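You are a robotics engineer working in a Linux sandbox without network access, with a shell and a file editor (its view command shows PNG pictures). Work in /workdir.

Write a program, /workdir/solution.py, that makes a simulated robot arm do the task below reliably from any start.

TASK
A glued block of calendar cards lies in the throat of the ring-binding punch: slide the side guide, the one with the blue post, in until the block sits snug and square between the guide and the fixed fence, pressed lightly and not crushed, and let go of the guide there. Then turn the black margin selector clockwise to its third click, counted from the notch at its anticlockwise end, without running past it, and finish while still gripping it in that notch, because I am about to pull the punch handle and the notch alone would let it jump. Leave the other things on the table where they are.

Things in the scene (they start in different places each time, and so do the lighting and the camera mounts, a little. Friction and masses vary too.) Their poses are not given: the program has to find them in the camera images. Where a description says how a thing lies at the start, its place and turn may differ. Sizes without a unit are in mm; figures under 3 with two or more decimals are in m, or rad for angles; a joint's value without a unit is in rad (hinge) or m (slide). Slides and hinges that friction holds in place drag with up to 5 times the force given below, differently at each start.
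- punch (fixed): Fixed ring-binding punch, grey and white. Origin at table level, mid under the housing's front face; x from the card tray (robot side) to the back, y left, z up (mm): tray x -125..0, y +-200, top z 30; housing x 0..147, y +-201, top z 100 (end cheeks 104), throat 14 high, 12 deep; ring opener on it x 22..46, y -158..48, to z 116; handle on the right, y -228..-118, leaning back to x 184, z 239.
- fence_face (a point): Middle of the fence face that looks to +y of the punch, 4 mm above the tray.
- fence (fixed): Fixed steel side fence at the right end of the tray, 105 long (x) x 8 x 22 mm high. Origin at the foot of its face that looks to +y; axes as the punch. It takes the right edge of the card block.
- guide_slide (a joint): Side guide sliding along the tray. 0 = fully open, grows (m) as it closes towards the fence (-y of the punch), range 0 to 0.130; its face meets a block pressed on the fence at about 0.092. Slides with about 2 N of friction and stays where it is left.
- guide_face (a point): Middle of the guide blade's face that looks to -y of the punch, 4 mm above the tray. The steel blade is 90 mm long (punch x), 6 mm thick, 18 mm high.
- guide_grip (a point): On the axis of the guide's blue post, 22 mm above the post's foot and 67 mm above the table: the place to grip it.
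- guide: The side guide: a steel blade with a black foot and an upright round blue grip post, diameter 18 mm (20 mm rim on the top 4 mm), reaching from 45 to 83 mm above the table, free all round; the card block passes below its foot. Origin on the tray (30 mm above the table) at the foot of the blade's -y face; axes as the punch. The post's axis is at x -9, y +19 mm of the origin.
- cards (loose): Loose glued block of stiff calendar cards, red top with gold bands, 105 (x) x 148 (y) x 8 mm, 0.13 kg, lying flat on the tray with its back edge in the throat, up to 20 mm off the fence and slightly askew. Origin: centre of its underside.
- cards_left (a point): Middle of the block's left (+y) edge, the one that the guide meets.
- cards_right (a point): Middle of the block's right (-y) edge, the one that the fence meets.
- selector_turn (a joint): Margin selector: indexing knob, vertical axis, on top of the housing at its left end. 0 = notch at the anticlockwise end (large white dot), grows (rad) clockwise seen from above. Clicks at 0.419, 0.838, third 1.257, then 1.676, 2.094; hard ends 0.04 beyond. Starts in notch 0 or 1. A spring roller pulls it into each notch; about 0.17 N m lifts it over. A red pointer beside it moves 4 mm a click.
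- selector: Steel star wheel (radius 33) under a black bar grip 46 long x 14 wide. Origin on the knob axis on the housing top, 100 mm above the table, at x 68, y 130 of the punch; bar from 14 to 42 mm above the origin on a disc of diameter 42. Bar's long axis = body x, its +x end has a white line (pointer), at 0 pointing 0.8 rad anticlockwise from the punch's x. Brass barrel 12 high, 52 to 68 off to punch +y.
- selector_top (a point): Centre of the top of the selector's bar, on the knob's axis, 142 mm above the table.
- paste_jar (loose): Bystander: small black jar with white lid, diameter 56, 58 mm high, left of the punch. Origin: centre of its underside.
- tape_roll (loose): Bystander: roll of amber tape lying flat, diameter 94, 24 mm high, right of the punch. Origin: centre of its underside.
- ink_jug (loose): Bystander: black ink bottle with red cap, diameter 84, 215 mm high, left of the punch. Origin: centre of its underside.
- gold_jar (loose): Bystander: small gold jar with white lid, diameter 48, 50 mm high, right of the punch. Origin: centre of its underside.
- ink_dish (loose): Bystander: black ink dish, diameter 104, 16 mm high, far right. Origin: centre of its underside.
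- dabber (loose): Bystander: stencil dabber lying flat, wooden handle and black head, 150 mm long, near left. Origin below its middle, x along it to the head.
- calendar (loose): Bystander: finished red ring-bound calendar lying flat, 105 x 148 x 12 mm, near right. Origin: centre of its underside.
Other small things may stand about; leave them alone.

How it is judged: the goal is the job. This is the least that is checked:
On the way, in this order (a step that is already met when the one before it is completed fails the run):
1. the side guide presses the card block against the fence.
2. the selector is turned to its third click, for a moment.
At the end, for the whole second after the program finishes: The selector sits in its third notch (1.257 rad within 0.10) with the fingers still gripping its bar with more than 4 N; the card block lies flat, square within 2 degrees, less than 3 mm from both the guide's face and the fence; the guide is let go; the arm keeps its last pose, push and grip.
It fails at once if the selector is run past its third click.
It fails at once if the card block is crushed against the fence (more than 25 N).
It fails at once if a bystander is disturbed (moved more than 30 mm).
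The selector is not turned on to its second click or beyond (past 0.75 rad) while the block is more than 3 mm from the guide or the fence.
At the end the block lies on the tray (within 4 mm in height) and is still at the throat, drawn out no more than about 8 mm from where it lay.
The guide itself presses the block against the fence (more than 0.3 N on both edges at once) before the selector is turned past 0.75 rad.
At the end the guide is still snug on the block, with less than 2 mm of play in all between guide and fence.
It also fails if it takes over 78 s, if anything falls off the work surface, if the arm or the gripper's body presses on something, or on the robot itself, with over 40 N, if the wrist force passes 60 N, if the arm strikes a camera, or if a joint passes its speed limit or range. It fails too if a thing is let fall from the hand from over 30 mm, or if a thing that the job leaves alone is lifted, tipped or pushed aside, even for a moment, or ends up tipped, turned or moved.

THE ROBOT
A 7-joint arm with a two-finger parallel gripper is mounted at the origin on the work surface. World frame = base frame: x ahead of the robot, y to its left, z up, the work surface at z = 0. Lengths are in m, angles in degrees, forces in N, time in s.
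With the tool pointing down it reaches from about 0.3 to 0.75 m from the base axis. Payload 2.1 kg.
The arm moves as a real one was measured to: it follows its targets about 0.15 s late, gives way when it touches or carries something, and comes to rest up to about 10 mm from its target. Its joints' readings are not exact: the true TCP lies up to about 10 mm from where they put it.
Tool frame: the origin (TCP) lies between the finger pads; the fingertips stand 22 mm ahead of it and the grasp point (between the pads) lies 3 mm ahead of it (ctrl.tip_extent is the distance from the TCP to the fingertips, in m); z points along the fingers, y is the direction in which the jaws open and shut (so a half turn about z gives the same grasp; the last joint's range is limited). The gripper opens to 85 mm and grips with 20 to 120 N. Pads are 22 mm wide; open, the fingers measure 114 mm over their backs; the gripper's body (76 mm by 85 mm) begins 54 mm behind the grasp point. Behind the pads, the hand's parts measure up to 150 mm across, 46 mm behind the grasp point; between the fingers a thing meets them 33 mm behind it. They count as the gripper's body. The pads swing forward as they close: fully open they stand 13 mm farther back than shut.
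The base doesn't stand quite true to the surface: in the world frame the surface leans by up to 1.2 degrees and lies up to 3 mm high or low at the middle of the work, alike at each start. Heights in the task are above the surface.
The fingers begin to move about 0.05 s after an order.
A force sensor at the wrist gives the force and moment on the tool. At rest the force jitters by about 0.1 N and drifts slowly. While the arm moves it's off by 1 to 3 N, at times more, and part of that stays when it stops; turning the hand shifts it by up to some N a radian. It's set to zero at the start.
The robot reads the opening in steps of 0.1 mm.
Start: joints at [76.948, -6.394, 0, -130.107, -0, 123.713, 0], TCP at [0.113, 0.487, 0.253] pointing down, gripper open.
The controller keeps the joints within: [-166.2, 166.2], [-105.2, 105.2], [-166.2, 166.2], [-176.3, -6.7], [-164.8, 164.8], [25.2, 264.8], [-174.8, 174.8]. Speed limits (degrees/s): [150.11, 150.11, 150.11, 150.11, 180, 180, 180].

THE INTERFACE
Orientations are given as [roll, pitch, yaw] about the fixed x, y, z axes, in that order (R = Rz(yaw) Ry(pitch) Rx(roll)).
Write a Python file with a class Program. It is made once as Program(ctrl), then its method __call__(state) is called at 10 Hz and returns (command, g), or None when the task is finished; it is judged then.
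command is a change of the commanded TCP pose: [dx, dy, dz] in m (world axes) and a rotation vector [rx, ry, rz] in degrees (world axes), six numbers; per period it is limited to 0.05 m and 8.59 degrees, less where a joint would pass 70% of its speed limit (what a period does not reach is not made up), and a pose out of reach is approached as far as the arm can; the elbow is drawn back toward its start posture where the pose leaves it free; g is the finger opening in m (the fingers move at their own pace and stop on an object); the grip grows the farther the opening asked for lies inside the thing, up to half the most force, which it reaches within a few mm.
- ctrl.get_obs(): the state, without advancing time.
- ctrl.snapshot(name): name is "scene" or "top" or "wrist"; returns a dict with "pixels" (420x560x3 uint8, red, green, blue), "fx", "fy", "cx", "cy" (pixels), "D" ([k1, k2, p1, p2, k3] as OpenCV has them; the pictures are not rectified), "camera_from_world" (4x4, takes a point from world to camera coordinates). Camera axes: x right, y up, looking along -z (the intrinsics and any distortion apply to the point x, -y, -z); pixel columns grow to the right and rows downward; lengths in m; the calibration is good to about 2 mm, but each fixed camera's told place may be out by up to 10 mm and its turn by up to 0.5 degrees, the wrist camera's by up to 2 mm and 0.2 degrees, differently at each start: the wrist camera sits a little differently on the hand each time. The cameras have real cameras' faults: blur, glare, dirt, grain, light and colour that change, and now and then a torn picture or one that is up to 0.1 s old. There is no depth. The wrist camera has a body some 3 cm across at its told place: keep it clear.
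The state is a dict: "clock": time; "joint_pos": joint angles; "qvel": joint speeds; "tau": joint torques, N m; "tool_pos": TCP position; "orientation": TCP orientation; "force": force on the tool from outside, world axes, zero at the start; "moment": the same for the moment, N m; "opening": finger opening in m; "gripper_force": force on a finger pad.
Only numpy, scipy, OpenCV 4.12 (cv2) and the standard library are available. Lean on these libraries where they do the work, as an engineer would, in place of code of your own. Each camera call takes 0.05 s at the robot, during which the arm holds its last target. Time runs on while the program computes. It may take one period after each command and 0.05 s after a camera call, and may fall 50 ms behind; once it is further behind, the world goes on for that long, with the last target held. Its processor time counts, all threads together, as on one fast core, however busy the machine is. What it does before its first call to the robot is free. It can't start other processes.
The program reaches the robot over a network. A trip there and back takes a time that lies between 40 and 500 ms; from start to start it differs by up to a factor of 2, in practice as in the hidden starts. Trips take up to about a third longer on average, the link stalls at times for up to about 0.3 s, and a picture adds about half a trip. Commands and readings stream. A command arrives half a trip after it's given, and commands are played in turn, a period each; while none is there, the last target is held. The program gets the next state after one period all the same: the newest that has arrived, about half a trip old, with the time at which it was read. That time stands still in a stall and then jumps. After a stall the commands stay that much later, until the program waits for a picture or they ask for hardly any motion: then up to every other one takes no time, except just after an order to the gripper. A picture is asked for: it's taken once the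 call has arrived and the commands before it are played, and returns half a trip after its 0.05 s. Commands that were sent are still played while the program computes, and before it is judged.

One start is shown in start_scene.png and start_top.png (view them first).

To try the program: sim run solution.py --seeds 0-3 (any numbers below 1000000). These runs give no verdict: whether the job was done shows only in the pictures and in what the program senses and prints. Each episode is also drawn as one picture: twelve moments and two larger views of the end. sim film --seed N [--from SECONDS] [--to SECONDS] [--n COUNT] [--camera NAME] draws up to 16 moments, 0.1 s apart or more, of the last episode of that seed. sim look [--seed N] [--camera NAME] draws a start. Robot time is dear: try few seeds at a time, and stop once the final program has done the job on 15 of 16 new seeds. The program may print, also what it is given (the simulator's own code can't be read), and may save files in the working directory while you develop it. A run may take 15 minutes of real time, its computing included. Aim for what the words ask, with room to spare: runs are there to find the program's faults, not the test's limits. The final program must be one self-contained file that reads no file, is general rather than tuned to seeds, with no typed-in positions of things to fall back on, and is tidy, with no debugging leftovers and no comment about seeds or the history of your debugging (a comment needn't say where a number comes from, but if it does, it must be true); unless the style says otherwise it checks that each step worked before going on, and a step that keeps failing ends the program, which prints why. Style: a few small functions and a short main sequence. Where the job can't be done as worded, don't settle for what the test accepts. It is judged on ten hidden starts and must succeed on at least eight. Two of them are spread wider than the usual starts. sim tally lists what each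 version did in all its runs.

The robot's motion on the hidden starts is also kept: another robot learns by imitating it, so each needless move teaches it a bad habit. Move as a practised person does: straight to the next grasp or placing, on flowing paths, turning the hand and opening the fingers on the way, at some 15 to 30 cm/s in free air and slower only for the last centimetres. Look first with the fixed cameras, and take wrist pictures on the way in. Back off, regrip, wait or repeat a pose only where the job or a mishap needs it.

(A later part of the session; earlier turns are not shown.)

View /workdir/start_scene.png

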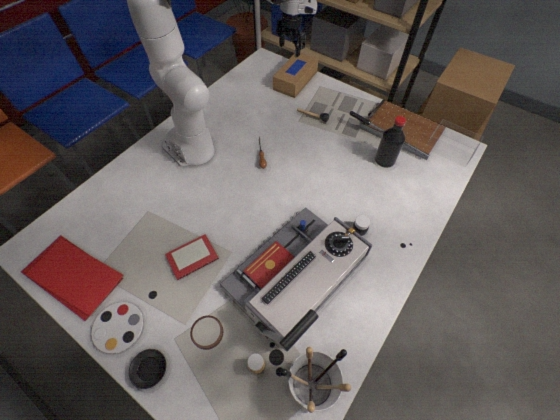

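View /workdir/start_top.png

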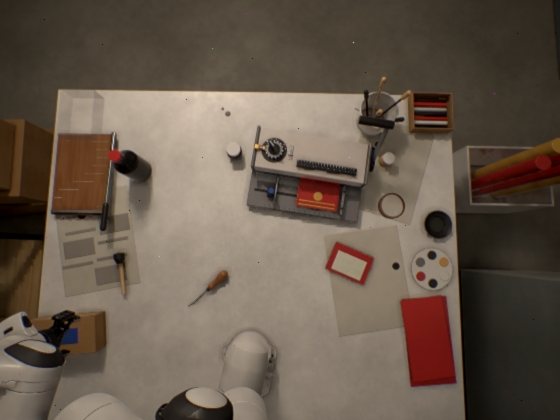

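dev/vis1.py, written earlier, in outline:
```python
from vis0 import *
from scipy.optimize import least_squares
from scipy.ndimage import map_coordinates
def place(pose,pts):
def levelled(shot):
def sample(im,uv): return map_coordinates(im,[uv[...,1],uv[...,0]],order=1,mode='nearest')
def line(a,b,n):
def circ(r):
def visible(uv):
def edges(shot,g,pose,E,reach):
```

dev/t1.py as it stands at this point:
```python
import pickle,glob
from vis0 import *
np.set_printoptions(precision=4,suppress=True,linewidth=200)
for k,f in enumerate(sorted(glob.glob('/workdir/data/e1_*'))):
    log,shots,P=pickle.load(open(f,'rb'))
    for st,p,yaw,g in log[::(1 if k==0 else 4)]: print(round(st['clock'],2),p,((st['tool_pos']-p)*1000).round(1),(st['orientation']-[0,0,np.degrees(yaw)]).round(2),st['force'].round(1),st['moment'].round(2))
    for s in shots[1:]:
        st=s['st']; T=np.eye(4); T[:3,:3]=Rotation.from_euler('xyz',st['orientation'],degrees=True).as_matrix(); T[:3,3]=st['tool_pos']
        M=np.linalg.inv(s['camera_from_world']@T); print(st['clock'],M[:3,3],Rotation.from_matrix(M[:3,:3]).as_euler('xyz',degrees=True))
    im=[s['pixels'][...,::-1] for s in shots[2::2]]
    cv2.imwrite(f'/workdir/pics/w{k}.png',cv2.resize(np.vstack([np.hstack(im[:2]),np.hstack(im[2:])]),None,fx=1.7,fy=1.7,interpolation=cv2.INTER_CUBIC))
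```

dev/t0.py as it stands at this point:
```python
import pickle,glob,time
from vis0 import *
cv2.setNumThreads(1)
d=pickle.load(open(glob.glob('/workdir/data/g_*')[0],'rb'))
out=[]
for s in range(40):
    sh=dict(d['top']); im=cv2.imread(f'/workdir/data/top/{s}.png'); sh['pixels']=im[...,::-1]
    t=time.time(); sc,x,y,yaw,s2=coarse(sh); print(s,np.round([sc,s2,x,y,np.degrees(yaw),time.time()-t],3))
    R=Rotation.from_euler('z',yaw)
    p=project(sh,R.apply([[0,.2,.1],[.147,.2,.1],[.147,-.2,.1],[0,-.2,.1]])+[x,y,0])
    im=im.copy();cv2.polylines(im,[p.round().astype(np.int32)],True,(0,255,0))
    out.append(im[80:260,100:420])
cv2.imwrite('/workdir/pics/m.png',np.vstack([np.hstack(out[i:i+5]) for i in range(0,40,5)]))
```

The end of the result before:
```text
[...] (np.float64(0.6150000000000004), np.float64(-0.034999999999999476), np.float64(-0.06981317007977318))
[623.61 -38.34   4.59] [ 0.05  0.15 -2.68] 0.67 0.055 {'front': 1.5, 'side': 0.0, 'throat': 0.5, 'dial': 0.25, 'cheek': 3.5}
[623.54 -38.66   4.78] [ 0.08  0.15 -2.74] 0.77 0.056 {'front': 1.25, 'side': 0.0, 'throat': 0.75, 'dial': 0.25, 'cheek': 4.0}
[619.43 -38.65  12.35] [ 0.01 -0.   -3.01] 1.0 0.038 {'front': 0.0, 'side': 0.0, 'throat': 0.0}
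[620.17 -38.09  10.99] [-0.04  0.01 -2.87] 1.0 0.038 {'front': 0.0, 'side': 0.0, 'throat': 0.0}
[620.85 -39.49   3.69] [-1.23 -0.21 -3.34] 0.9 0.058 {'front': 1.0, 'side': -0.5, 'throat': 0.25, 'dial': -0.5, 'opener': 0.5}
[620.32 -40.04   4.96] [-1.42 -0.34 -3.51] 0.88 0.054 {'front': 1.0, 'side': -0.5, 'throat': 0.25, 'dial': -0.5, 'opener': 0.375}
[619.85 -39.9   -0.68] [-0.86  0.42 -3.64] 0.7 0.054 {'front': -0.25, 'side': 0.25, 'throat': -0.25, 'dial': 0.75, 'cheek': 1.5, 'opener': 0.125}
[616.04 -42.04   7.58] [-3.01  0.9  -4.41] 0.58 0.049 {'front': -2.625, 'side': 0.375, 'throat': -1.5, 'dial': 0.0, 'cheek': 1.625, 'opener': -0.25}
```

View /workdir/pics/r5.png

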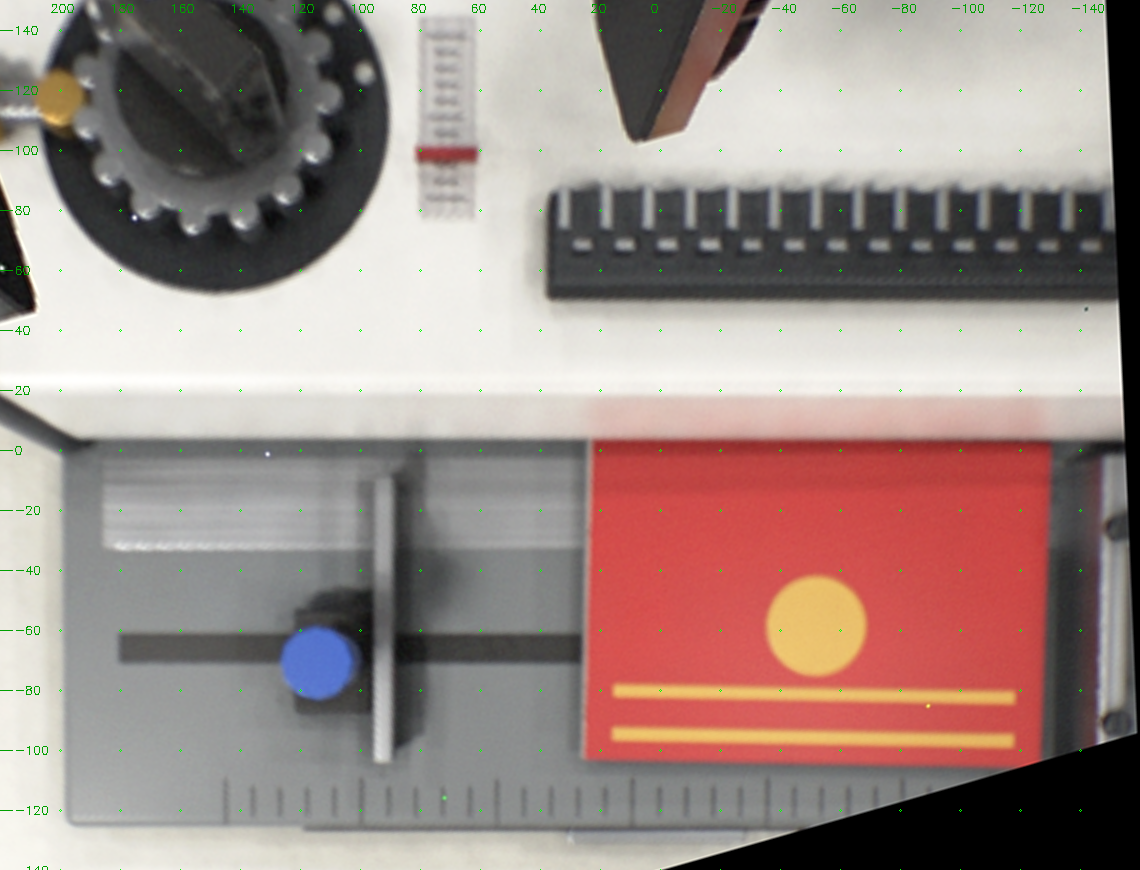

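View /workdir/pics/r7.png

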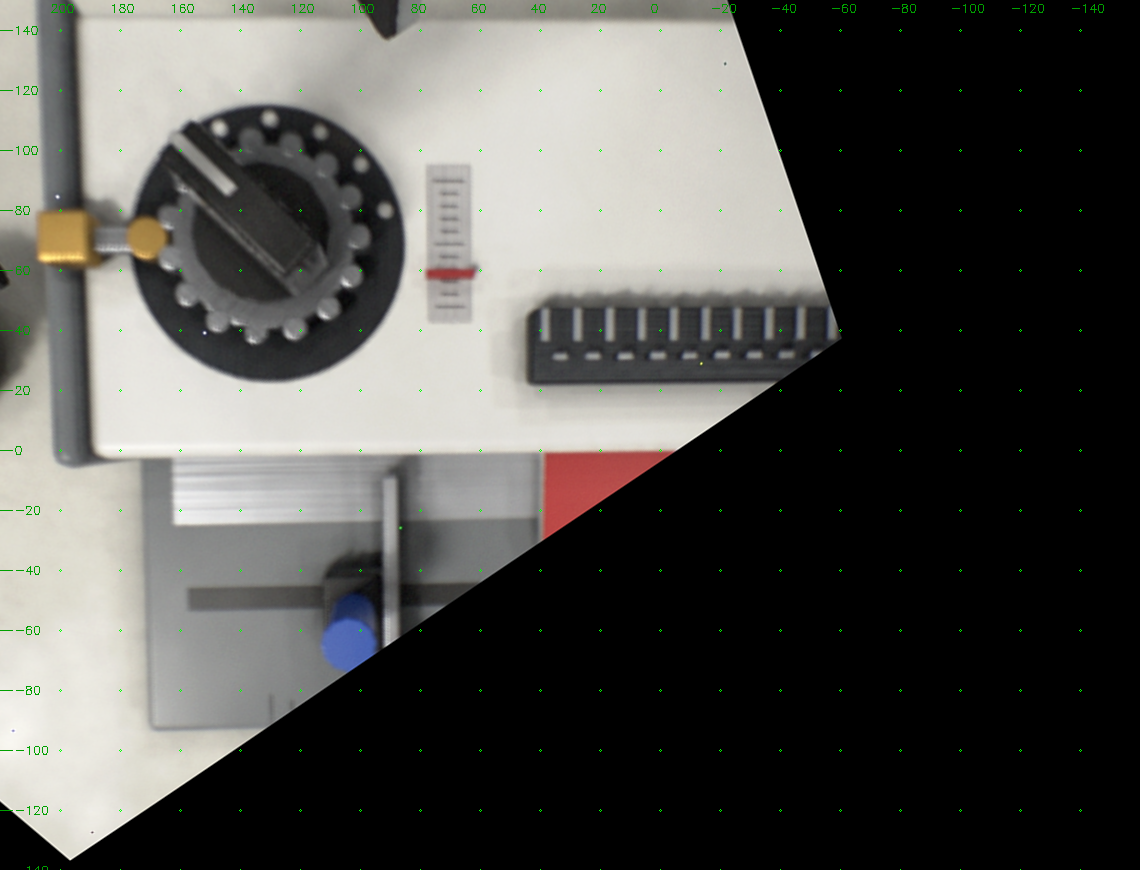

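```bash
cd /workdir/dev; cat > t3.py <<'E'
import pickle,glob,time
from vis1 import *
np.set_printoptions(precision=2,suppress=True,linewidth=200)
names='fx sy tx tz r cy ox oy s1 s2 dz'.split()
v0=np.array([-125,200,0,44,45,189,22,44,-70,-62,101.]); sg=np.array([1,1,3,3,3,5,2,5,5,5,.5])
def L(a,b,n,k): return np.hstack([np.linspace(a,b,k)/1000,np.tile(n,(k,1))])
def model(v):
    fx,sy,tx,tz,r,cy,ox,oy,s1,s2,dz=v
    c=circ(r/1000); c[:,2]=dz/1000
    return dict(front=L((fx,135,29),(fx,190,29),(-1,0,0),15),side=L((-118,sy,29),(-12,sy,29),(0,1,0),25),
 throat=L((tx,-100,tz),(tx,180,tz),(1,0,0),50),dial=c,cheek=L((10,cy,100),(140,cy,100),(0,-1,0),30),
 opener=L((ox,-150,100),(ox,38,100),(-1,0,0),40),oend=L((26,oy,100),(42,oy,100),(0,1,0),6),
 s1=L((s1,135,30),(s1,175,30),(-1,0,0),10),s2=L((s2,135,30),(s2,175,30),(1,0,0),10),s1b=L((s1,35,30),(s1,70,30),(-1,0,0),10),s2b=L((s2,35,30),(s2,70,30),(1,0,0),10))
D=[]
for f in sorted(glob.glob('/workdir/data/e1_*')):
    log,shots,P=pickle.load(open(f,'rb'))
    pose,_,_=fit(shots[2],np.array([P[0],P[1],0,0,0,P[2]]),np.vstack(list(model(v0).values())))
    D.append((pose,[(s,levelled(s)[...,1]**2) for s in shots[2::2]]))
x=np.r_[v0,D[0][0],D[1][0],np.zeros(24)]; N=len(v0)
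for reach in (7,5,3,3):
    M=model(x[:N]); E=np.vstack(list(M.values())); lab=np.concatenate([[k]*len(e) for k,e in M.items()]); obs=[]
    for k,(_,S) in enumerate(D):
        for i,(s,g) in enumerate(S):
            uv,n,off,st=edges(s,g,x[N+6*k:N+6*k+6],E,reach); ok=visible(uv)&(st>.04)
            if i==3: ok&=lab!='throat'
            obs.append((k,s,ok,n[ok],(uv+off[:,None]*n)[ok]))
    def rs(x):
        E=np.vstack(list(model(x[:N]).values()))
        return [((project(s,place(x[N+6*k:N+6*k+6],E[ok,:3])+x[N+12+3*j:N+15+3*j])-tg)*n).sum(1) for j,(k,s,ok,n,tg) in enumerate(obs)]
    x=least_squares(lambda x:np.r_[np.concatenate(rs(x)),(x[:N]-v0)/sg,x[N+12:]/.0007],x,loss='soft_l1',f_scale=.5,x_scale='jac').x
print(dict(zip(names,x[:N].round(1).tolist())))
for k in (0,1): p=x[N+6*k:N+6*k+6]; print(p[:3]*1000,np.degrees(p[3:]))
print(x[N+12:].reshape(-1,3)*1000)
for r,o in zip(rs(x),obs): print({str(l):round(float(np.median(r[lab[o[2]]==l])),2) for l in np.unique(lab[o[2]])},np.mean(abs(r)<.7).round(2))
s=D[1][1][2][0]; pose=x[N+6:N+12]; out=[]
for s,z,x0,x1,y0,y1 in[(s,.038,10,-130,40,-160),(s,.052,10,-130,40,-160),(D[1][1][1][0],.083,10,-130,200,0),(D[1][1][3][0],.142,140,0,220,20)]:
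    X,Y=np.mgrid[x0:x1:-.25,y0:y1:-.25]/1000
    im=cv2.remap(s['pixels'][...,::-1],project(s,place(pose,np.stack([X,Y,0*X+z],-1))).astype(np.float32),None,cv2.INTER_CUBIC)
    for a in range(x1,x0,10):
        cv2.putText(im,str(a),(2,(x0-a)*4+4),0,.35,(0,160,0))
        for y in range(y1,y0,10): cv2.putText(im,str(y),((y0-y)*4-10,12),0,.35,(0,160,0)); cv2.circle(im,((y0-y)*4,(x0-a)*4),1,(0,255,0))
    out.append(im)
cv2.imwrite('/workdir/pics/m.png',np.vstack([np.hstack(out[:2]),np.hstack(out[2:])]))
E
python3 t3.py
```

View /workdir/pics/m.png

```text
{'fx': -126.7, 'sy': 200.1, 'tx': -0.8, 'tz': 48.6, 'r': 44.1, 'cy': 187.9, 'ox': 22.1, 'oy': 46.8, 's1': -71.4, 's2': -60.9, 'dz': 100.2}
[573.74 -43.95   8.31] [-1.62 -2.49  8.1 ]
[621.48 -40.17   8.71] [-1.66 -2.08 -3.63]
[[ 0.19  0.38  1.  ]
 [-1.49  1.9   2.15]
 [-0.18 -0.51 -1.42]
 [ 1.03 -0.69 -1.2 ]
 [ 1.02  0.5   0.91]
 [ 0.07  2.3   0.46]
 [-0.39 -0.56 -0.82]
 [-0.15 -1.16 -0.49]]
{'cheek': -0.28, 'dial': -0.32, 'front': -0.07, 'side': -0.26, 'throat': -0.36} 0.94
{'front': -0.27, 's1b': -0.68, 's2': -2.23, 'side': -0.03, 'throat': -0.08} 0.94
{'cheek': -0.49, 'dial': -0.1, 'front': -0.15, 'oend': -1.04, 'opener': -0.11, 's1': -1.13, 's1b': -1.25, 's2': -0.68, 's2b': -0.94, 'side': -0.02, 'throat': -0.28} 0.78
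{'cheek': -0.35, 'dial': -0.04, 'front': 0.15, 'oend': -1.0, 'opener': -0.12, 's1': -1.64, 's1b': -1.37, 's2': 0.27, 's2b': -0.72, 'side': 0.09} 0.82
{'cheek': 0.4, 'dial': 0.05, 'front': -0.06, 's1': 0.6, 's1b': 0.35, 's2': -0.34, 's2b': 0.16, 'side': -0.01, 'throat': 0.03} 0.97
{'front': -0.39, 's1': 0.43, 's1b': 0.44, 's2': 0.08, 's2b': 0.07, 'side': -0.03, 'throat': -0.01} 0.93
{'cheek': 0.62, 'dial': 0.13, 'front': 0.31, 'oend': 0.32, 'opener': 0.37, 's1': -0.06, 's1b': 0.34, 's2': 0.53, 's2b': 0.37, 'side': 0.09, 'throat': 0.09} 0.95
{'cheek': 0.21, 'dial': 0.16, 'front': 1.54, 'oend': 0.76, 'opener': -0.07, 's1': -0.08, 's2': 0.17, 's2b': 0.01, 'side': -0.02} 0.9
```

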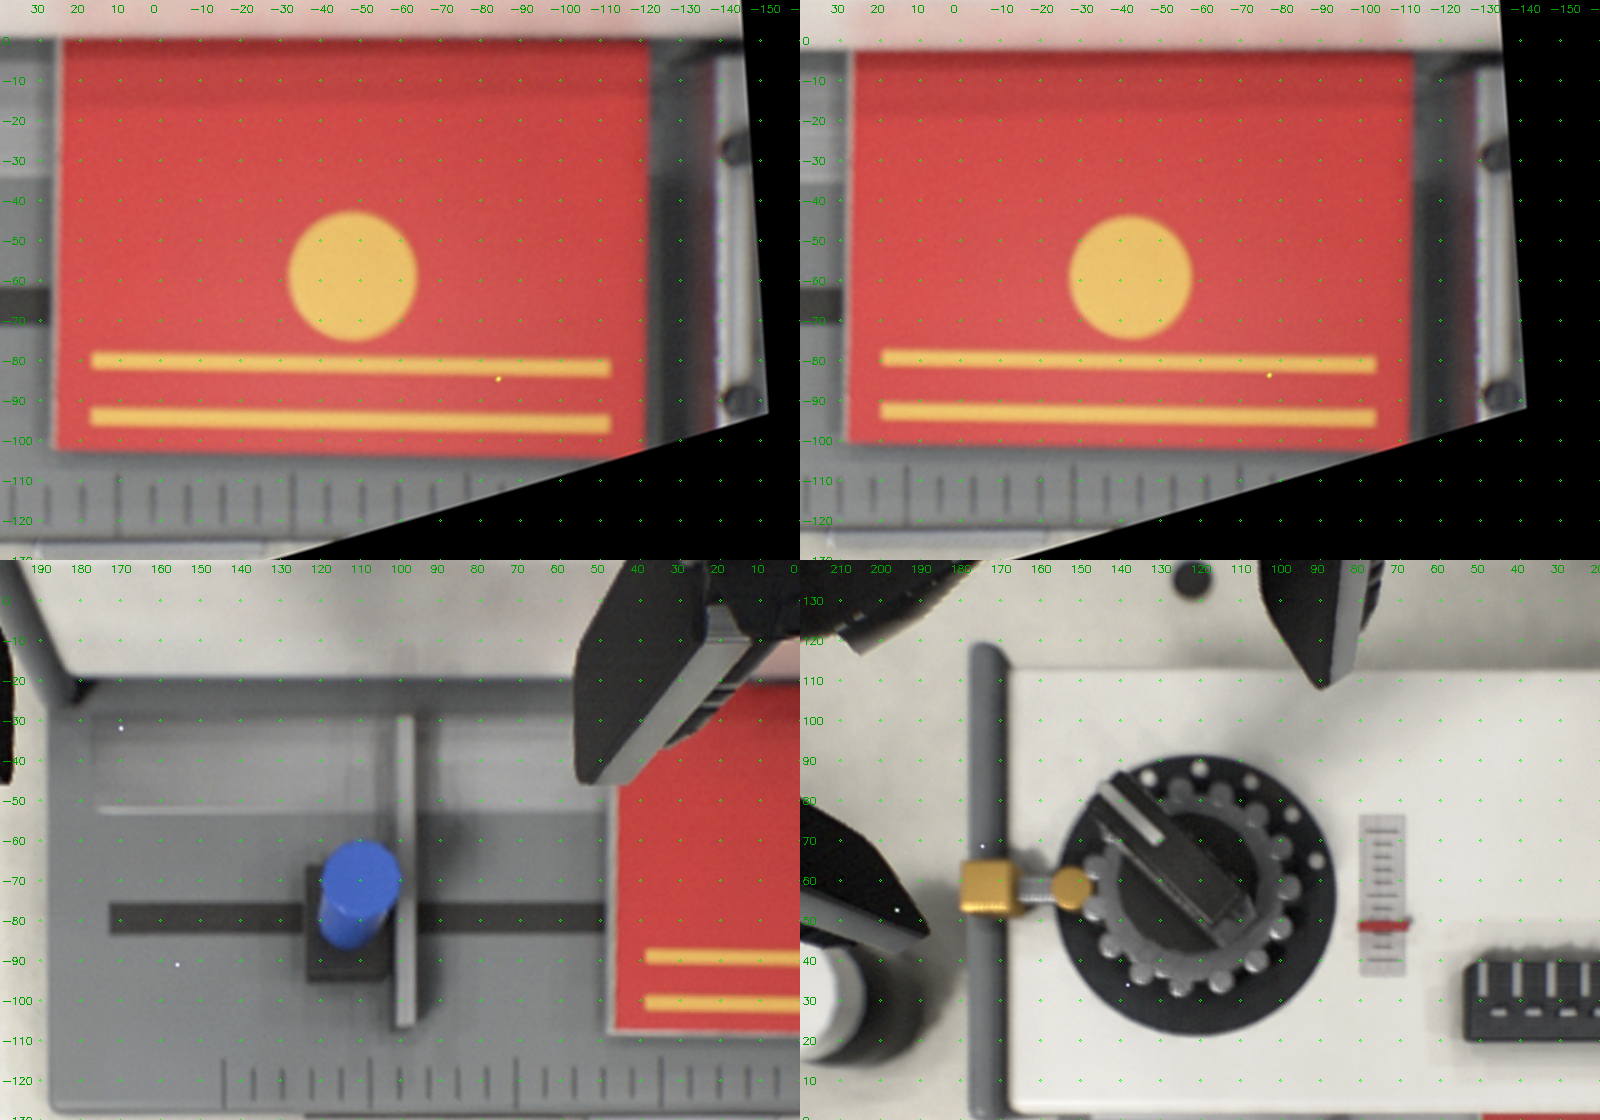

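```bash
cd /workdir/dev; cat > t4.py <<'E'
import pickle,glob,time
from vis1 import *
np.set_printoptions(precision=2,suppress=True,linewidth=200)
names='fx fz sy tx tz r cy ox oy px pr pw ty'.split()
v0=np.array([-125,29,200,0,46,44,188,22,47,-66,10,1.5,0.]); sg=np.array([.5,1,.5,1,3,3,5,2,5,2,.3,1,1])
def L(a,b,n,k): return np.hstack([np.linspace(a,b,k)/1000,np.tile(n,(k,1))])
def model(v,py,ang):
    fx,fz,sy,tx,tz,r,cy,ox,oy,px,pr,pw,ty=v
    c=circ(r/1000); c[:,2]=.1005
    a=np.linspace(-1.3,1.3,15); n=np.c_[np.cos(a),np.sin(a),0*a]
    d=np.array([np.cos(ang),np.sin(ang),0]); m=np.array([-d[1],d[0],0]); C=np.array([68,130,142])
    return dict(front=L((fx,135,fz),(fx,190,fz),(-1,0,0),15),side=L((-118,sy,fz),(-12,sy,fz),(0,1,0),25),
 throat=L((tx,-100,tz),(tx,180,tz),(1,0,0),30),lip=L((ty,0,98),(ty,180,98),(1,0,0),20),dial=c,cheek=L((10,cy,100),(140,cy,100),(0,-1,0),20),
 opener=L((ox,-150,100),(ox,38,100),(-1,0,0),20),oend=L((26,oy,100),(42,oy,100),(0,1,0),6),
 post=np.hstack([(np.array([px,py,83])+pr*n)/1000,-n]),p1=L(C+7*d+pw*m,C+19*d+pw*m,-m,8),p2=L(C+7*d-pw*m,C+19*d-pw*m,m,8))
D=[]
for f in sorted(glob.glob('/workdir/data/e1_*')):
    log,shots,P=pickle.load(open(f,'rb'))
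    D.append([(s,levelled(s)**2) for s in shots[2::2]])
N=len(v0); ANG=[.381,.8]
x=np.r_[v0,[.5735,-.0435,.004,0,0,.145,108],[.6215,-.0395,.004,0,0,-.058,110],np.zeros(24)]
for reach in (8,5,3,3):
    obs=[]
    for k,S in enumerate(D):
        q=x[N+7*k:N+7*k+7]
        M=model(x[:N],q[6],ANG[k]); E=np.vstack(list(M.values())); lab=np.concatenate([[k]*len(e) for k,e in M.items()])
        for i,(s,g) in enumerate(S):
            uv,n,off,st=edges(s,g[...,1],q[:6],E,reach); m=lab=='post'
            _,_,off[m],st[m]=edges(s,g[...,2]-g[...,0],q[:6],E[m],reach)
            ok=visible(uv)&(st>.04)&(lab!=('throat' if i==3 else 'lip'))
            obs.append((k,s,ok,n[ok],(uv+off[:,None]*n)[ok]))
    def rs(x):
        E=[np.vstack(list(model(x[:N],x[N+7*k+6],ANG[k]).values())) for k in (0,1)]
        return [((project(s,place(x[N+7*k:N+7*k+6],E[k][ok,:3])+x[N+14+3*j:N+17+3*j])-tg)*n).sum(1) for j,(k,s,ok,n,tg) in enumerate(obs)]
    x=least_squares(lambda x:np.r_[np.concatenate(rs(x)),(x[:N]-v0)/sg,x[N+14:]/.0007,x[[N+3,N+4,N+10,N+11]]/.01],x,loss='soft_l1',f_scale=1,x_scale='jac').x
print(dict(zip(names,x[:N].round(1).tolist())))
for k in (0,1): p=x[N+7*k:N+7*k+7]; print(p[:3]*1000,np.degrees(p[3:6]),p[6])
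print(x[N+14:].reshape(-1,3)*1000)
for r,o in zip(rs(x),obs): print({str(l):round(float(np.median(r[lab[o[2]]==l])),2) for l in np.unique(lab[o[2]])},np.mean(abs(r)<.7).round(2))
E
python3 t4.py
```

```text
{'fx': -125.4, 'fz': 26.8, 'sy': 200.1, 'tx': -0.5, 'tz': 50.2, 'r': 43.9, 'cy': 187.6, 'ox': 22.3, 'oy': 47.2, 'px': -69.1, 'pr': 9.7, 'pw': 1.7, 'ty': -0.2}
[572.37 -43.8    8.71] [-1.42 -2.17  8.15] 113.15040225431564
[620.5  -39.76   8.68] [-1.32 -1.79 -3.58] 107.33936062550241
[[ 0.18  0.43  0.57]
 [-1.27  2.26  0.48]
 [-0.2  -0.75 -0.62]
 [ 1.43 -0.79 -0.43]
 [ 0.59  0.55  1.07]
 [-0.42  2.44 -0.01]
 [-0.49 -0.71 -0.27]
 [ 0.35 -1.22 -0.37]]
{'cheek': 0.01, 'dial': -0.13, 'front': -0.03, 'post': -0.23, 'side': -0.09, 'throat': -0.34} 0.99
{'front': 0.13, 'post': 0.04, 'side': -0.03, 'throat': -0.14} 0.96
{'cheek': -0.5, 'dial': -0.14, 'front': 0.08, 'oend': -0.86, 'opener': 0.08, 'post': -0.29, 'side': -0.0, 'throat': -0.1} 0.93
{'cheek': -0.54, 'dial': 0.03, 'front': -0.1, 'lip': 0.35, 'oend': -1.11, 'opener': -0.07, 'p1': -0.46, 'p2': -0.37, 'post': -0.07, 'side': 0.14} 0.93
{'cheek': 0.61, 'dial': 0.16, 'front': 0.1, 'post': -0.16, 'side': 0.03, 'throat': 0.21} 0.95
{'front': -0.0, 'post': -0.08, 'side': -0.08, 'throat': 0.1} 1.0
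{'cheek': 0.24, 'dial': 0.13, 'front': 0.02, 'oend': 0.47, 'opener': 0.66, 'p1': 0.37, 'p2': 0.4, 'post': 0.07, 'side': 0.11, 'throat': 0.16} 0.93
{'cheek': 0.39, 'dial': -0.04, 'front': 0.14, 'lip': -0.38, 'oend': 0.97, 'opener': -0.57, 'p1': 0.28, 'p2': 0.12, 'post': 0.41, 'side': -0.05} 0.93
```

```bash
cd /workdir; cat > solution.py <<'E'
"""Snug the punch's side guide on the card block, then hold the selector in its third notch.

A pose is [x, y, z, yaw, lean about world x, lean about world y], in m and rad.
"""
from collections import deque

import cv2
import numpy as np
from scipy.interpolate import BPoly
from scipy.ndimage import map_coordinates
from scipy.optimize import least_squares
from scipy.spatial.transform import Rotation

cv2.setNumThreads(1)

PERIOD = 0.1
WIDE, AJAR, SHUT = 0.085, 0.045, 0.0      # finger openings

# The punch's dimensions, in its own frame.
FENCE_Y = -0.130
CARDS_WIDTH, CARDS_TOP = 0.148, 0.038
POST_X, POST_GRIP_Z, POST_WIDTH = -0.068, 0.075, 0.020
POST_SNUG_Y = FENCE_Y + CARDS_WIDTH + 0.019
BAR_TOP = np.array([0.068, 0.130, 0.142])
BAR_GRIP_Z, BAR_WIDTH, DIAL_RADIUS = 0.143, 0.014, 0.044
BAR_YAW_AT_ZERO, CLICK = 0.8, 0.419

# Hand poses over the punch from which the wrist camera looks, one on the way to each grip.
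TRAY_VIEW = ([-0.060, 0.115, 0.250], 0.0)
DIAL_VIEW = ([0.040, 0.115, 0.210], BAR_YAW_AT_ZERO - CLICK)

PRESS = 5.0         # N on the block, over the guide's own drag
PUSH_LIMIT = 20.0   # N on the guide in all


class StepFailed(Exception):
    """A step did not have the result it should."""


# ---------------------------------------------------------------- geometry

def turn_of(pose):
    return Rotation.from_euler("zxy", pose[3:])


def place(pose, points):
    """World coordinates of points given in the frame at pose."""
    return np.asarray(points, float) @ turn_of(pose).as_matrix().T + pose[:3]


def grid(xs, ys, z):
    return np.stack(np.meshgrid(xs, ys, [z], indexing="ij"), -1)[:, :, 0]


def spokes(angles):
    return np.stack([np.cos(angles), np.sin(angles), np.zeros_like(angles)], -1)


def hand_pose(punch, seen_from, point, yaw):
    """Hand pose at a point of the punch, square to it, for a punch seen from a hand pose.

    The lean that the wrist camera sees is mostly the hand's own, so it goes into
    the hand's orientation but not into the way from here to there.
    """
    way = turn_of(punch).inv().apply(place(punch, point) - seen_from[:3])
    position = seen_from[:3] + Rotation.from_euler("z", punch[3]).apply(way)
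    return np.r_[position, punch[3] + yaw, punch[4:]]


def punch_edges():
    """Points on the punch's high-contrast edges, and their normals from dark to light."""
    lines = [((-125, 135, 27), (-125, 190, 27), (-1, 0, 0), 20),   # tray, front
             ((-118, 200, 27), (-12, 200, 27), (0, 1, 0), 25),     # tray, left
             ((0, -100, 50), (0, 180, 50), (1, 0, 0), 40),         # housing, over the throat
             ((10, 187.5, 100), (50, 187.5, 100), (0, -1, 0), 10),  # left cheek
             ((22, -150, 100), (22, 38, 100), (-1, 0, 0), 25)]     # ring opener
    rim = spokes(np.linspace(0.7 * np.pi, 2.3 * np.pi, 60))        # dial, clear of the roller
    points = [np.linspace(a, b, n) / 1000 for a, b, _, n in lines]
    normals = [np.tile(normal, (n, 1)) for _, _, normal, n in lines]
    dial = np.r_[BAR_TOP[:2], 0.1005] + DIAL_RADIUS * rim
    return np.vstack(points + [dial]), np.vstack(normals + [rim])


EDGE_POINTS, EDGE_NORMALS = punch_edges()


# ------------------------------------------------------------------ vision

def project(shot, points):
    """Pixel (column, row) of world points."""
    frame = shot["camera_from_world"]
    rays = (points @ frame[:3, :3].T + frame[:3, 3]) * [1, -1, -1]
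    lens = np.array([[shot["fx"], 0, shot["cx"]], [0, shot["fy"], shot["cy"]], [0, 0, 1]])
    pixels, _ = cv2.projectPoints(rays.reshape(-1, 3), np.zeros(3), np.zeros(3), lens,
                                  np.asarray(shot["D"], float))
    return pixels.reshape(points.shape[:-1] + (2,))


def sample(image, pixels):
    return map_coordinates(image, [pixels[..., 1], pixels[..., 0]], order=1, mode="nearest")


def balanced(shot):
    """Denoised red, green and blue planes in which white is about 1, whatever the exposure."""
    image = cv2.GaussianBlur(cv2.medianBlur(shot["pixels"], 3).astype(np.float32), (0, 0), 0.8)
    white = np.maximum(np.percentile(image[::4, ::4], 85, axis=(0, 1)), 1)
    return cv2.split(image / white.astype(np.float32))


def in_wrist_view(pixels):
    """Which pixels lie in the wrist picture and clear of the open fingers."""
    u, v = pixels[..., 0], pixels[..., 1]
    return (u > 8) & (u < 552) & (v > 8) & ((v < 260) | ((abs(u - 270) < 90) & (v < 362)))


def edges_in_picture(shot, punch):
    """Pixels and unit normals of the punch's edges in a picture."""
    pixels = project(shot, place(punch, EDGE_POINTS))
    ahead = EDGE_POINTS + 0.001 * np.cross(EDGE_NORMALS, [0, 0, 1])
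    normals = (project(shot, place(punch, ahead)) - pixels)[:, ::-1] * [1, -1]
    return pixels, normals / np.linalg.norm(normals, axis=1, keepdims=True)


def find_punch(shot):
    """Rough punch pose from a fixed camera, by matching its pattern in a plan view."""
    cell, half = 0.005, 50
    cells = grid(np.arange(0.1, 1.1, cell), np.arange(-0.65, 0.6, cell), 0.105)
    plan = sample(np.log(balanced(shot)[1] + 0.1), project(shot, cells))
    plan -= cv2.GaussianBlur(plan, (0, 0), 10)
    a, b = np.mgrid[-half:half + 1, -half:half + 1] * cell
    matches = []
    for yaw in np.radians(np.arange(-44, 45, 2)):
        x, y = a * np.cos(yaw) + b * np.sin(yaw), b * np.cos(yaw) - a * np.sin(yaw)
        pattern = np.ones_like(x, np.float32)
        pattern[(abs(x + 0.064) < 0.061) & (abs(y) < 0.19)] = 0.4                # tray
        pattern[(abs(x - 0.074) < 0.074) & (abs(abs(y) - 0.197) < 0.005)] = 0.4  # cheeks
        pattern[np.hypot(x - BAR_TOP[0], y - BAR_TOP[1]) < DIAL_RADIUS] = 0      # dial
        pattern[(abs(x - 0.034) < 0.012) & (abs(y + 0.055) < 0.103)] = 0         # ring opener
        pattern = cv2.GaussianBlur(pattern, (0, 0), 0.7) - cv2.GaussianBlur(pattern, (0, 0), 10)
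        _, score, _, (j, i) = cv2.minMaxLoc(cv2.matchTemplate(plan, pattern, cv2.TM_CCOEFF_NORMED))
        matches.append((score, *cells[i + half, j + half, :2], yaw))
    score, x, y, yaw = max(matches)
    if score < 0.43:
        raise StepFailed(f"the punch is not in the picture (best match {score:.2f})")
    return np.array([x, y, 0, yaw, 0, 0])


def shift_onto_edges(shot, grey, punch):
    """The pose near punch whose edges lie best on the picture's, to within a few mm."""
    soft = cv2.GaussianBlur(grey, (0, 0), 2.5)
    slopes = cv2.Sobel(soft, -1, 1, 0), cv2.Sobel(soft, -1, 0, 1)
    shifts = grid(*[np.arange(-0.04, 0.041, 0.004)] * 2, 0).reshape(-1, 1, 3)
    trials = []
    for yaw in np.radians([-2.5, 0, 2.5]):
        pose = punch + [0, 0, 0, yaw, 0, 0]
        normals = edges_in_picture(shot, pose)[1][::3]
        pixels = project(shot, place(pose, EDGE_POINTS[::3]) + shifts)
        rise = sum(sample(slopes[k], pixels) * normals[:, k] for k in (0, 1))
        score = (np.clip(rise, -0.3, 0.3) * in_wrist_view(pixels)).sum(1)
        trials.append((score.max(), *(pose + np.r_[shifts[score.argmax(), 0], 0, 0, 0])))
    return np.array(max(trials)[1:])


def fit_punch(shot, guess):
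    """Exact punch pose from a wrist picture, by fitting its edges."""
    grey = balanced(shot)[1]
    punch = shift_onto_edges(shot, grey, guess)
    for reach in (9, 5, 3):
        pixels, normals = edges_in_picture(shot, punch)
        across = normals[:, None]
        probes = pixels[:, None] + np.arange(-reach, reach + 0.1, 0.25)[:, None] * across
        rise = sample(grey, probes + across) - sample(grey, probes - across)
        found = probes[np.arange(len(probes)), rise.argmax(1)]
        used = in_wrist_view(pixels) & (rise.max(1) > 0.04)

        def misfit(pose):
            off = (project(shot, place(pose, EDGE_POINTS)) - found) * normals
            return np.r_[off[used].sum(1), (pose - guess) / [0.03, 0.03, 0.02, 0.05, 0.02, 0.02]]

        fit = least_squares(misfit, punch, loss="soft_l1", x_scale=0.01, max_nfev=12)
        punch = fit.x
    agreeing = np.sum(abs(fit.fun[:-6]) < 1.5)
    if agreeing < max(70, 0.8 * in_wrist_view(pixels).sum()):
        raise StepFailed(f"only {agreeing} edge points of the punch fit the wrist picture")
    return punch


def find_post(shot, punch):
    """Punch y of the guide's blue post."""
    red, green, blue = balanced(shot)
    cells = grid(POST_X + np.arange(-0.03, 0.03, 0.001), np.arange(-0.02, 0.16, 0.001), 0.072)
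    blueness = sample(blue - np.maximum(red, green), project(shot, place(punch, cells)))
    blueness -= np.median(blueness)
    mask = (blueness > max(0.3 * blueness.max(), 0.04)).astype(np.uint8)
    count, labels, stats, _ = cv2.connectedComponentsWithStats(mask)
    areas = stats[1:, cv2.CC_STAT_AREA]
    if count < 2 or not 150 < areas.max() < 1200:
        raise StepFailed("the blue post is not in the wrist picture")
    return cells[labels == 1 + areas.argmax()][:, 1].mean()


def find_cards(shot, punch):
    """Punch y of the middle of the block's left edge, and the block's skew."""
    red, green, _ = balanced(shot)
    xs = np.arange(-0.095, -0.014, 0.002)
    ys = FENCE_Y + CARDS_WIDTH + np.arange(-0.006, 0.03, 0.00025)
    pixels = project(shot, place(punch, grid(xs, ys, CARDS_TOP)))
    redness = sample(red - green, pixels)
    fall = redness[:, :-8] - redness[:, 8:]
    seen = in_wrist_view(pixels).all(1) & (fall.max(1) > 0.02)
    if seen.sum() < 15:
        raise StepFailed("the card block is not in the wrist picture")
    x, y = xs[seen] + 0.05, ys[4 + fall.argmax(1)][seen]
    return least_squares(lambda p: p[0] - p[1] * x - y, [np.median(y), 0],
                         loss="soft_l1", f_scale=0.0003, gtol=None).x


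def find_selector_turn(shot, punch):
    """The selector's turn from its first notch, by the white line on its black bar."""
    turns = np.arange(-0.2, 2.3, 0.01)
    along = spokes(BAR_YAW_AT_ZERO - turns)[:, None]
    line = BAR_TOP + np.linspace(0.007, 0.019, 13)[:, None] * along
    aside = 0.004 * np.cross(along, [0, 0, 1])
    pixels = project(shot, place(punch, [line, line + aside, line - aside]))
    middle, left, right = sample(balanced(shot)[1], pixels)
    contrast = np.median(middle - np.maximum(left, right), axis=1)
    if contrast.max() < 0.05:
        raise StepFailed("the selector's pointer is not in the wrist picture")
    return np.median(turns[contrast > 0.7 * contrast.max()])


def read_tray(shot, guess):
    punch = fit_punch(shot, guess)
    return punch, find_post(shot, punch)


def read_tray_and_dial(shot, guess):
    punch, post_y = read_tray(shot, guess)
    return punch, post_y, find_cards(shot, punch), find_selector_turn(shot, punch)


# ------------------------------------------------------------------ motion

class Arm:
    """Hand motions, as generators that yield one (command, opening) a period."""

    def __init__(self, state):
        self.state = state
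        self.fresh = True                      # whether the state is newer than the one before
        self.goal = self.pose                  # where the hand should be
        self.sent = self.pose                  # the controller's target: goal plus trim
        self.trim = np.zeros(6)                # makes up for the joints' friction
        self.recent = deque([self.goal], maxlen=6)
        self.opening = WIDE
        self.force_zero = np.zeros(3)

    def update(self, state):
        self.fresh = state["clock"] > self.state["clock"]
        self.state = state

    @property
    def pose(self):
        tool = Rotation.from_euler("xyz", self.state["orientation"], degrees=True)
        upright = tool * Rotation.from_euler("x", np.pi)
        return np.r_[self.state["tool_pos"], upright.as_euler("zxy")]

    @property
    def force(self):
        return self.state["force"] - self.force_zero

    def step(self, goal):
        """The command that takes the hand on to goal."""
        self.goal = np.array(goal)
        self.recent.append(self.goal)
        last, self.sent = self.sent, self.goal + self.trim
        turn = (turn_of(self.sent) * turn_of(last).inv()).as_rotvec(degrees=True)
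        return np.r_[self.sent[:3] - last[:3], turn], self.opening

    def correct(self, axes=slice(6)):
        """Trim away the part of the hand's error that its lag does not explain."""
        if self.fresh:
            pose = self.pose
            error = np.clip(pose, np.min(self.recent, 0), np.max(self.recent, 0)) - pose
            limit = np.repeat([0.02, 0.07], 3)
            self.trim[axes] = np.clip(self.trim + 0.18 * error, -limit, limit)[axes]

    def give_way(self, force):
        """Yield to a force that the thing in the hand puts on it."""
        if self.fresh:
            self.trim[:3] += np.clip(0.00008 * (force - np.clip(force, -1.5, 1.5)), -0.001, 0.001)

    def glide(self, end, via=(), speed=0.28, last_speed=0.28, turned_by=1.0, guarded=False):
        """Sweep to the end pose on a curve drawn towards the via points."""
        start = self.goal
        curve = BPoly(np.array([start[:3], *via, end[:3]])[:, None], [0, 1])(np.linspace(0, 1, 80))
        run = np.r_[0, np.cumsum(np.linalg.norm(np.diff(curve, axis=0), axis=1))]
        force_before = self.force
        for done in ramp(run[-1], speed, last_speed, 0.05):
            if guarded and np.linalg.norm(self.force - force_before) > 9:
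                raise StepFailed("the fingers met something on the way down")
            share = min(done / run[-1] / turned_by, 1)
            self.correct()
            yield self.step(np.r_[[np.interp(done, run, axis) for axis in curve.T],
                                  start[3:] + share * (end[3:] - start[3:])])

    def grip(self, pose, width, name):
        """Come down on a thing and shut the fingers on it."""
        self.opening = AJAR
        above = np.r_[pose[:2], 0.25 * pose[2] + 0.75 * self.goal[2]]
        yield from self.glide(pose, [above, above], 0.22, 0.06, turned_by=0.6, guarded=True)
        for _ in range(10):
            if np.linalg.norm(self.pose[:3] - pose[:3]) < 0.005:
                break
            self.correct()
            yield self.step(pose)
        self.force_zero = np.array(self.state["force"])
        self.opening = SHUT
        for _ in range(25):
            yield self.step(pose)
            if self.holds(width):
                return
            self.give_way(self.force)
        raise StepFailed(f"no grip on {name} (opening {1000 * self.state['opening']:.1f} mm)")

    def holds(self, width):
        return self.state["gripper_force"] > 12 and abs(self.state["opening"] - width) < 0.003

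    def let_go(self):
        """Open the fingers, taking the strain off the arm as they part."""
        held = self.state["opening"]
        self.opening = WIDE
        yield self.step(self.goal)
        rest = np.r_[self.pose[:3], self.goal[3:]]
        for _ in range(20):
            yield self.step(rest)
            if self.state["opening"] > min(held + 0.008, AJAR):
                return
        raise StepFailed("the fingers do not open")


def ramp(length, speed, last_speed, slowing):
    """Distance covered after each period of a smooth move that slows over its last part."""
    strides = [1e-9]
    while sum(strides) < length:
        left = length - sum(strides)
        strides.append(PERIOD * np.interp(left, [0.2 * slowing, slowing], [last_speed, speed]))
    done = np.cumsum(np.convolve(strides, [1, 2, 2, 2, 1]))[1:]
    return done * length / done[-1]


# ---------------------------------------------------------------- the task

def look(ctrl, cameras, read, *args):
    """What read finds in the first picture from these cameras that it can make out."""
    for camera in cameras[:-1]:
        try:
            return read(ctrl.snapshot(camera), *args)
        except StepFailed as why:
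            print(f"Looking again: {why}")
    return read(ctrl.snapshot(cameras[-1]), *args)


def push_guide(arm, direction, stroke):
    """Slide the gripped guide about stroke along direction, until the block pushes back."""
    start, first_goal = arm.pose[:3], arm.goal[:3]
    drags, speed = [], 0.0
    while (arm.goal[:3] - first_goal) @ direction < stroke + 0.05:
        if not arm.holds(POST_WIDTH):
            raise StepFailed("the post slipped from the fingers")
        left = stroke - (arm.pose[:3] - start) @ direction
        push = -arm.force @ direction
        if left > 0.008 and arm.fresh:
            drags.append(push)
        drag = np.median(drags[-7:]) if len(drags) >= 7 else 10.0
        if left <= 0.008 and push > min(drag + PRESS, PUSH_LIMIT):
            return
        if push > PUSH_LIMIT:
            raise StepFailed(f"the guide jams {1000 * left:.0f} mm short of the block's place")
        speed = min(speed + 0.03, np.interp(left, [0.008, 0.05], [0.012, 0.09]))
        stride = speed * PERIOD if arm.fresh else 0.0
        arm.give_way(arm.force + push * direction)
        yield arm.step(arm.goal + np.r_[stride * direction, 0, 0, 0])
    raise StepFailed("the guide never pressed the block on the fence")


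def set_guide(ctrl, arm, punch, post_y):
    """Close the guide and check it on the way to the selector; gives punch pose and dial turn."""
    for _ in range(3):
        seen_from = arm.goal
        grip = hand_pose(punch, seen_from, [POST_X, post_y, POST_GRIP_Z], 0)
        fault = None
        try:
            yield from arm.grip(grip, POST_WIDTH, "the post")
            inwards = spokes(punch[3] - np.pi / 2)
            stroke = post_y - POST_SNUG_Y + (grip[:3] - arm.pose[:3]) @ inwards
            yield from push_guide(arm, inwards, stroke)
        except StepFailed as why:
            fault = why
        yield from arm.let_go()
        view = hand_pose(punch, seen_from, *DIAL_VIEW)
        above = np.r_[arm.goal[:2], view[2]]
        yield from arm.glide(view, [above - [0, 0, 0.03], above])
        punch, post_y, (edge_y, skew), turn = look(ctrl, ["wrist"] * 4, read_tray_and_dial, punch)
        gaps = 1000 * np.array([post_y - POST_SNUG_Y, edge_y - CARDS_WIDTH - FENCE_Y])
        seen = (f"guide {gaps[0]:.1f} mm from snug, block {gaps[1]:.1f} mm off the fence "
                f"and {np.degrees(skew):.1f} degrees askew")
        if fault is None and gaps.max() < 2.5 and abs(skew) < np.radians(2):
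            print(f"Guide set: {seen}")
            return punch, turn
        print(f"Guide not set: {fault or seen}")
    raise StepFailed("the block could not be set snug between guide and fence")


def turn_bar(arm, yaw):
    """Turn the gripped bar to yaw, letting the hand float onto the knob's axis."""
    start = arm.goal
    sweep = yaw - start[3]
    angles = np.sign(sweep) * ramp(abs(sweep), 0.9, 0.35, 0.35)
    settled = 0
    for count, angle in enumerate(np.r_[angles, np.full(30, sweep)]):
        if not arm.holds(BAR_WIDTH):
            raise StepFailed("the selector's bar slipped in the fingers")
        if count >= len(angles) and arm.fresh:
            settled = settled + 1 if abs(arm.pose[3] - yaw) < 0.02 else 0
        if settled >= 2:
            return
        arm.give_way(arm.force)
        arm.correct(axes=3)
        yield arm.step(start + [0, 0, 0, angle, 0, 0])
    raise StepFailed("the selector does not reach its third click")


def set_selector(ctrl, arm, punch, turn):
    """Grip the selector's bar, turn it to the third notch and keep hold of it."""
    for _ in range(3):
        view = arm.goal
        grip = hand_pose(punch, view, np.r_[BAR_TOP[:2], BAR_GRIP_Z], BAR_YAW_AT_ZERO - turn)
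        try:
            yield from arm.grip(grip, BAR_WIDTH, "the selector's bar")
            yield from turn_bar(arm, punch[3] + BAR_YAW_AT_ZERO - 3 * CLICK)
            print(f"Selector turned from notch {round(turn / CLICK)} to notch 3 and held "
                  f"with {arm.state['gripper_force']:.0f} N")
            return
        except StepFailed as why:
            print(f"Selector not set: {why}")
        yield from arm.let_go()
        yield from arm.glide(view, [np.r_[arm.goal[:2], view[2]]])
        punch, _, _, turn = look(ctrl, ["wrist"] * 4, read_tray_and_dial, punch)
    raise StepFailed("the selector could not be turned to its third click")


def run_task(ctrl, arm):
    punch = look(ctrl, ["top", "top", "scene"], find_punch)
    view = hand_pose(punch, arm.goal, *TRAY_VIEW)
    over_the_ink_jug = (arm.goal[:3] + view[:3]) / 2 + [0, 0, 0.05]
    yield from arm.glide(view, [over_the_ink_jug])
    punch, post_y = look(ctrl, ["wrist"] * 4, read_tray, punch)
    punch, turn = yield from set_guide(ctrl, arm, punch, post_y)
    yield from set_selector(ctrl, arm, punch, turn)


class Program:
    def __init__(self, ctrl):
        self.arm = Arm(ctrl.get_obs())
        self.task = run_task(ctrl, self.arm)

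    def __call__(self, state):
        self.arm.update(state)
        try:
            return next(self.task, None)
        except StepFailed as why:
            print(f"Stopped: {why}")
            return None
E
cat > dev/tail.py <<'E'

import pickle, time
_P=Program
class _C:
    def __init__(s,c,o): s.c=c; s.o=o
    def get_obs(s): return s.c.get_obs()
    def snapshot(s,n):
        d=s.c.snapshot(n); s.o.shots.append((n,len(s.o.log),d)); return d
class Program(_P):
    def __init__(s,c):
        s.shots=[]; s.log=[]; s.cc=_C(c,s); super().__init__(s.cc)
    def __call__(s,st):
        r=super().__call__(st)
        g=s.task; nm=[]
        while g is not None and hasattr(g,'gi_code'): nm.append(g.gi_code.co_name); g=g.gi_yieldfrom
        a=s.arm; s.log.append(dict(st=st,ph='/'.join(nm[1:]),pose=a.pose,goal=a.goal.copy(),trim=a.trim.copy(),f=a.force,g=a.opening))
        if r is None:
            s.cc.snapshot('wrist')
            f='/workdir/data/r_%d.pkl'%int(time.time()*1000); print('LOG',f)
            pickle.dump((s.log,s.shots),open(f,'wb'))
        return r
E
cat > dev/run.sh <<'E'
#!/bin/bash
cd /workdir; cat solution.py $2 dev/tail.py > dev/logged.py
sim run dev/logged.py --seeds $1 | tee dev/out.txt | grep -v LOG
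awk '/^seed [0-9]+:/{s=$2; sub(":","",s)} /LOG/{print "mv",$NF,"/workdir/data/s"s".pkl"}' dev/out.txt | sh
E
cat > dev/show.py <<'E'
import pickle,sys,numpy as np
log,shots=pickle.load(open(f'/workdir/data/s{sys.argv[1]}.pkl','rb'))
F=lambda a,w=6,p=1:''.join(f'{x:{w}.{p}f}' for x in a)
for l in log:
    if len(sys.argv)>2 and not any(k in l['ph'] for k in sys.argv[2:]): continue
    s=l['st']; k=np.array([1e3]*3+[57.3]*3)
    print(f"{s['clock']:5.2f} {l['ph'][-10:]:10}",F((l['pose']*k)[:4]),'|e',F((l['pose']-l['goal'])*k,5),'|t',F((l['trim']*k)[:4],5),'|f',F(l['f'],5),F(s['moment'][2:],6,2),F([s['opening']*1e3,s['gripper_force']],5))
E
chmod +x dev/run.sh; dev/run.sh 0; python3 dev/show.py 0 set_
```

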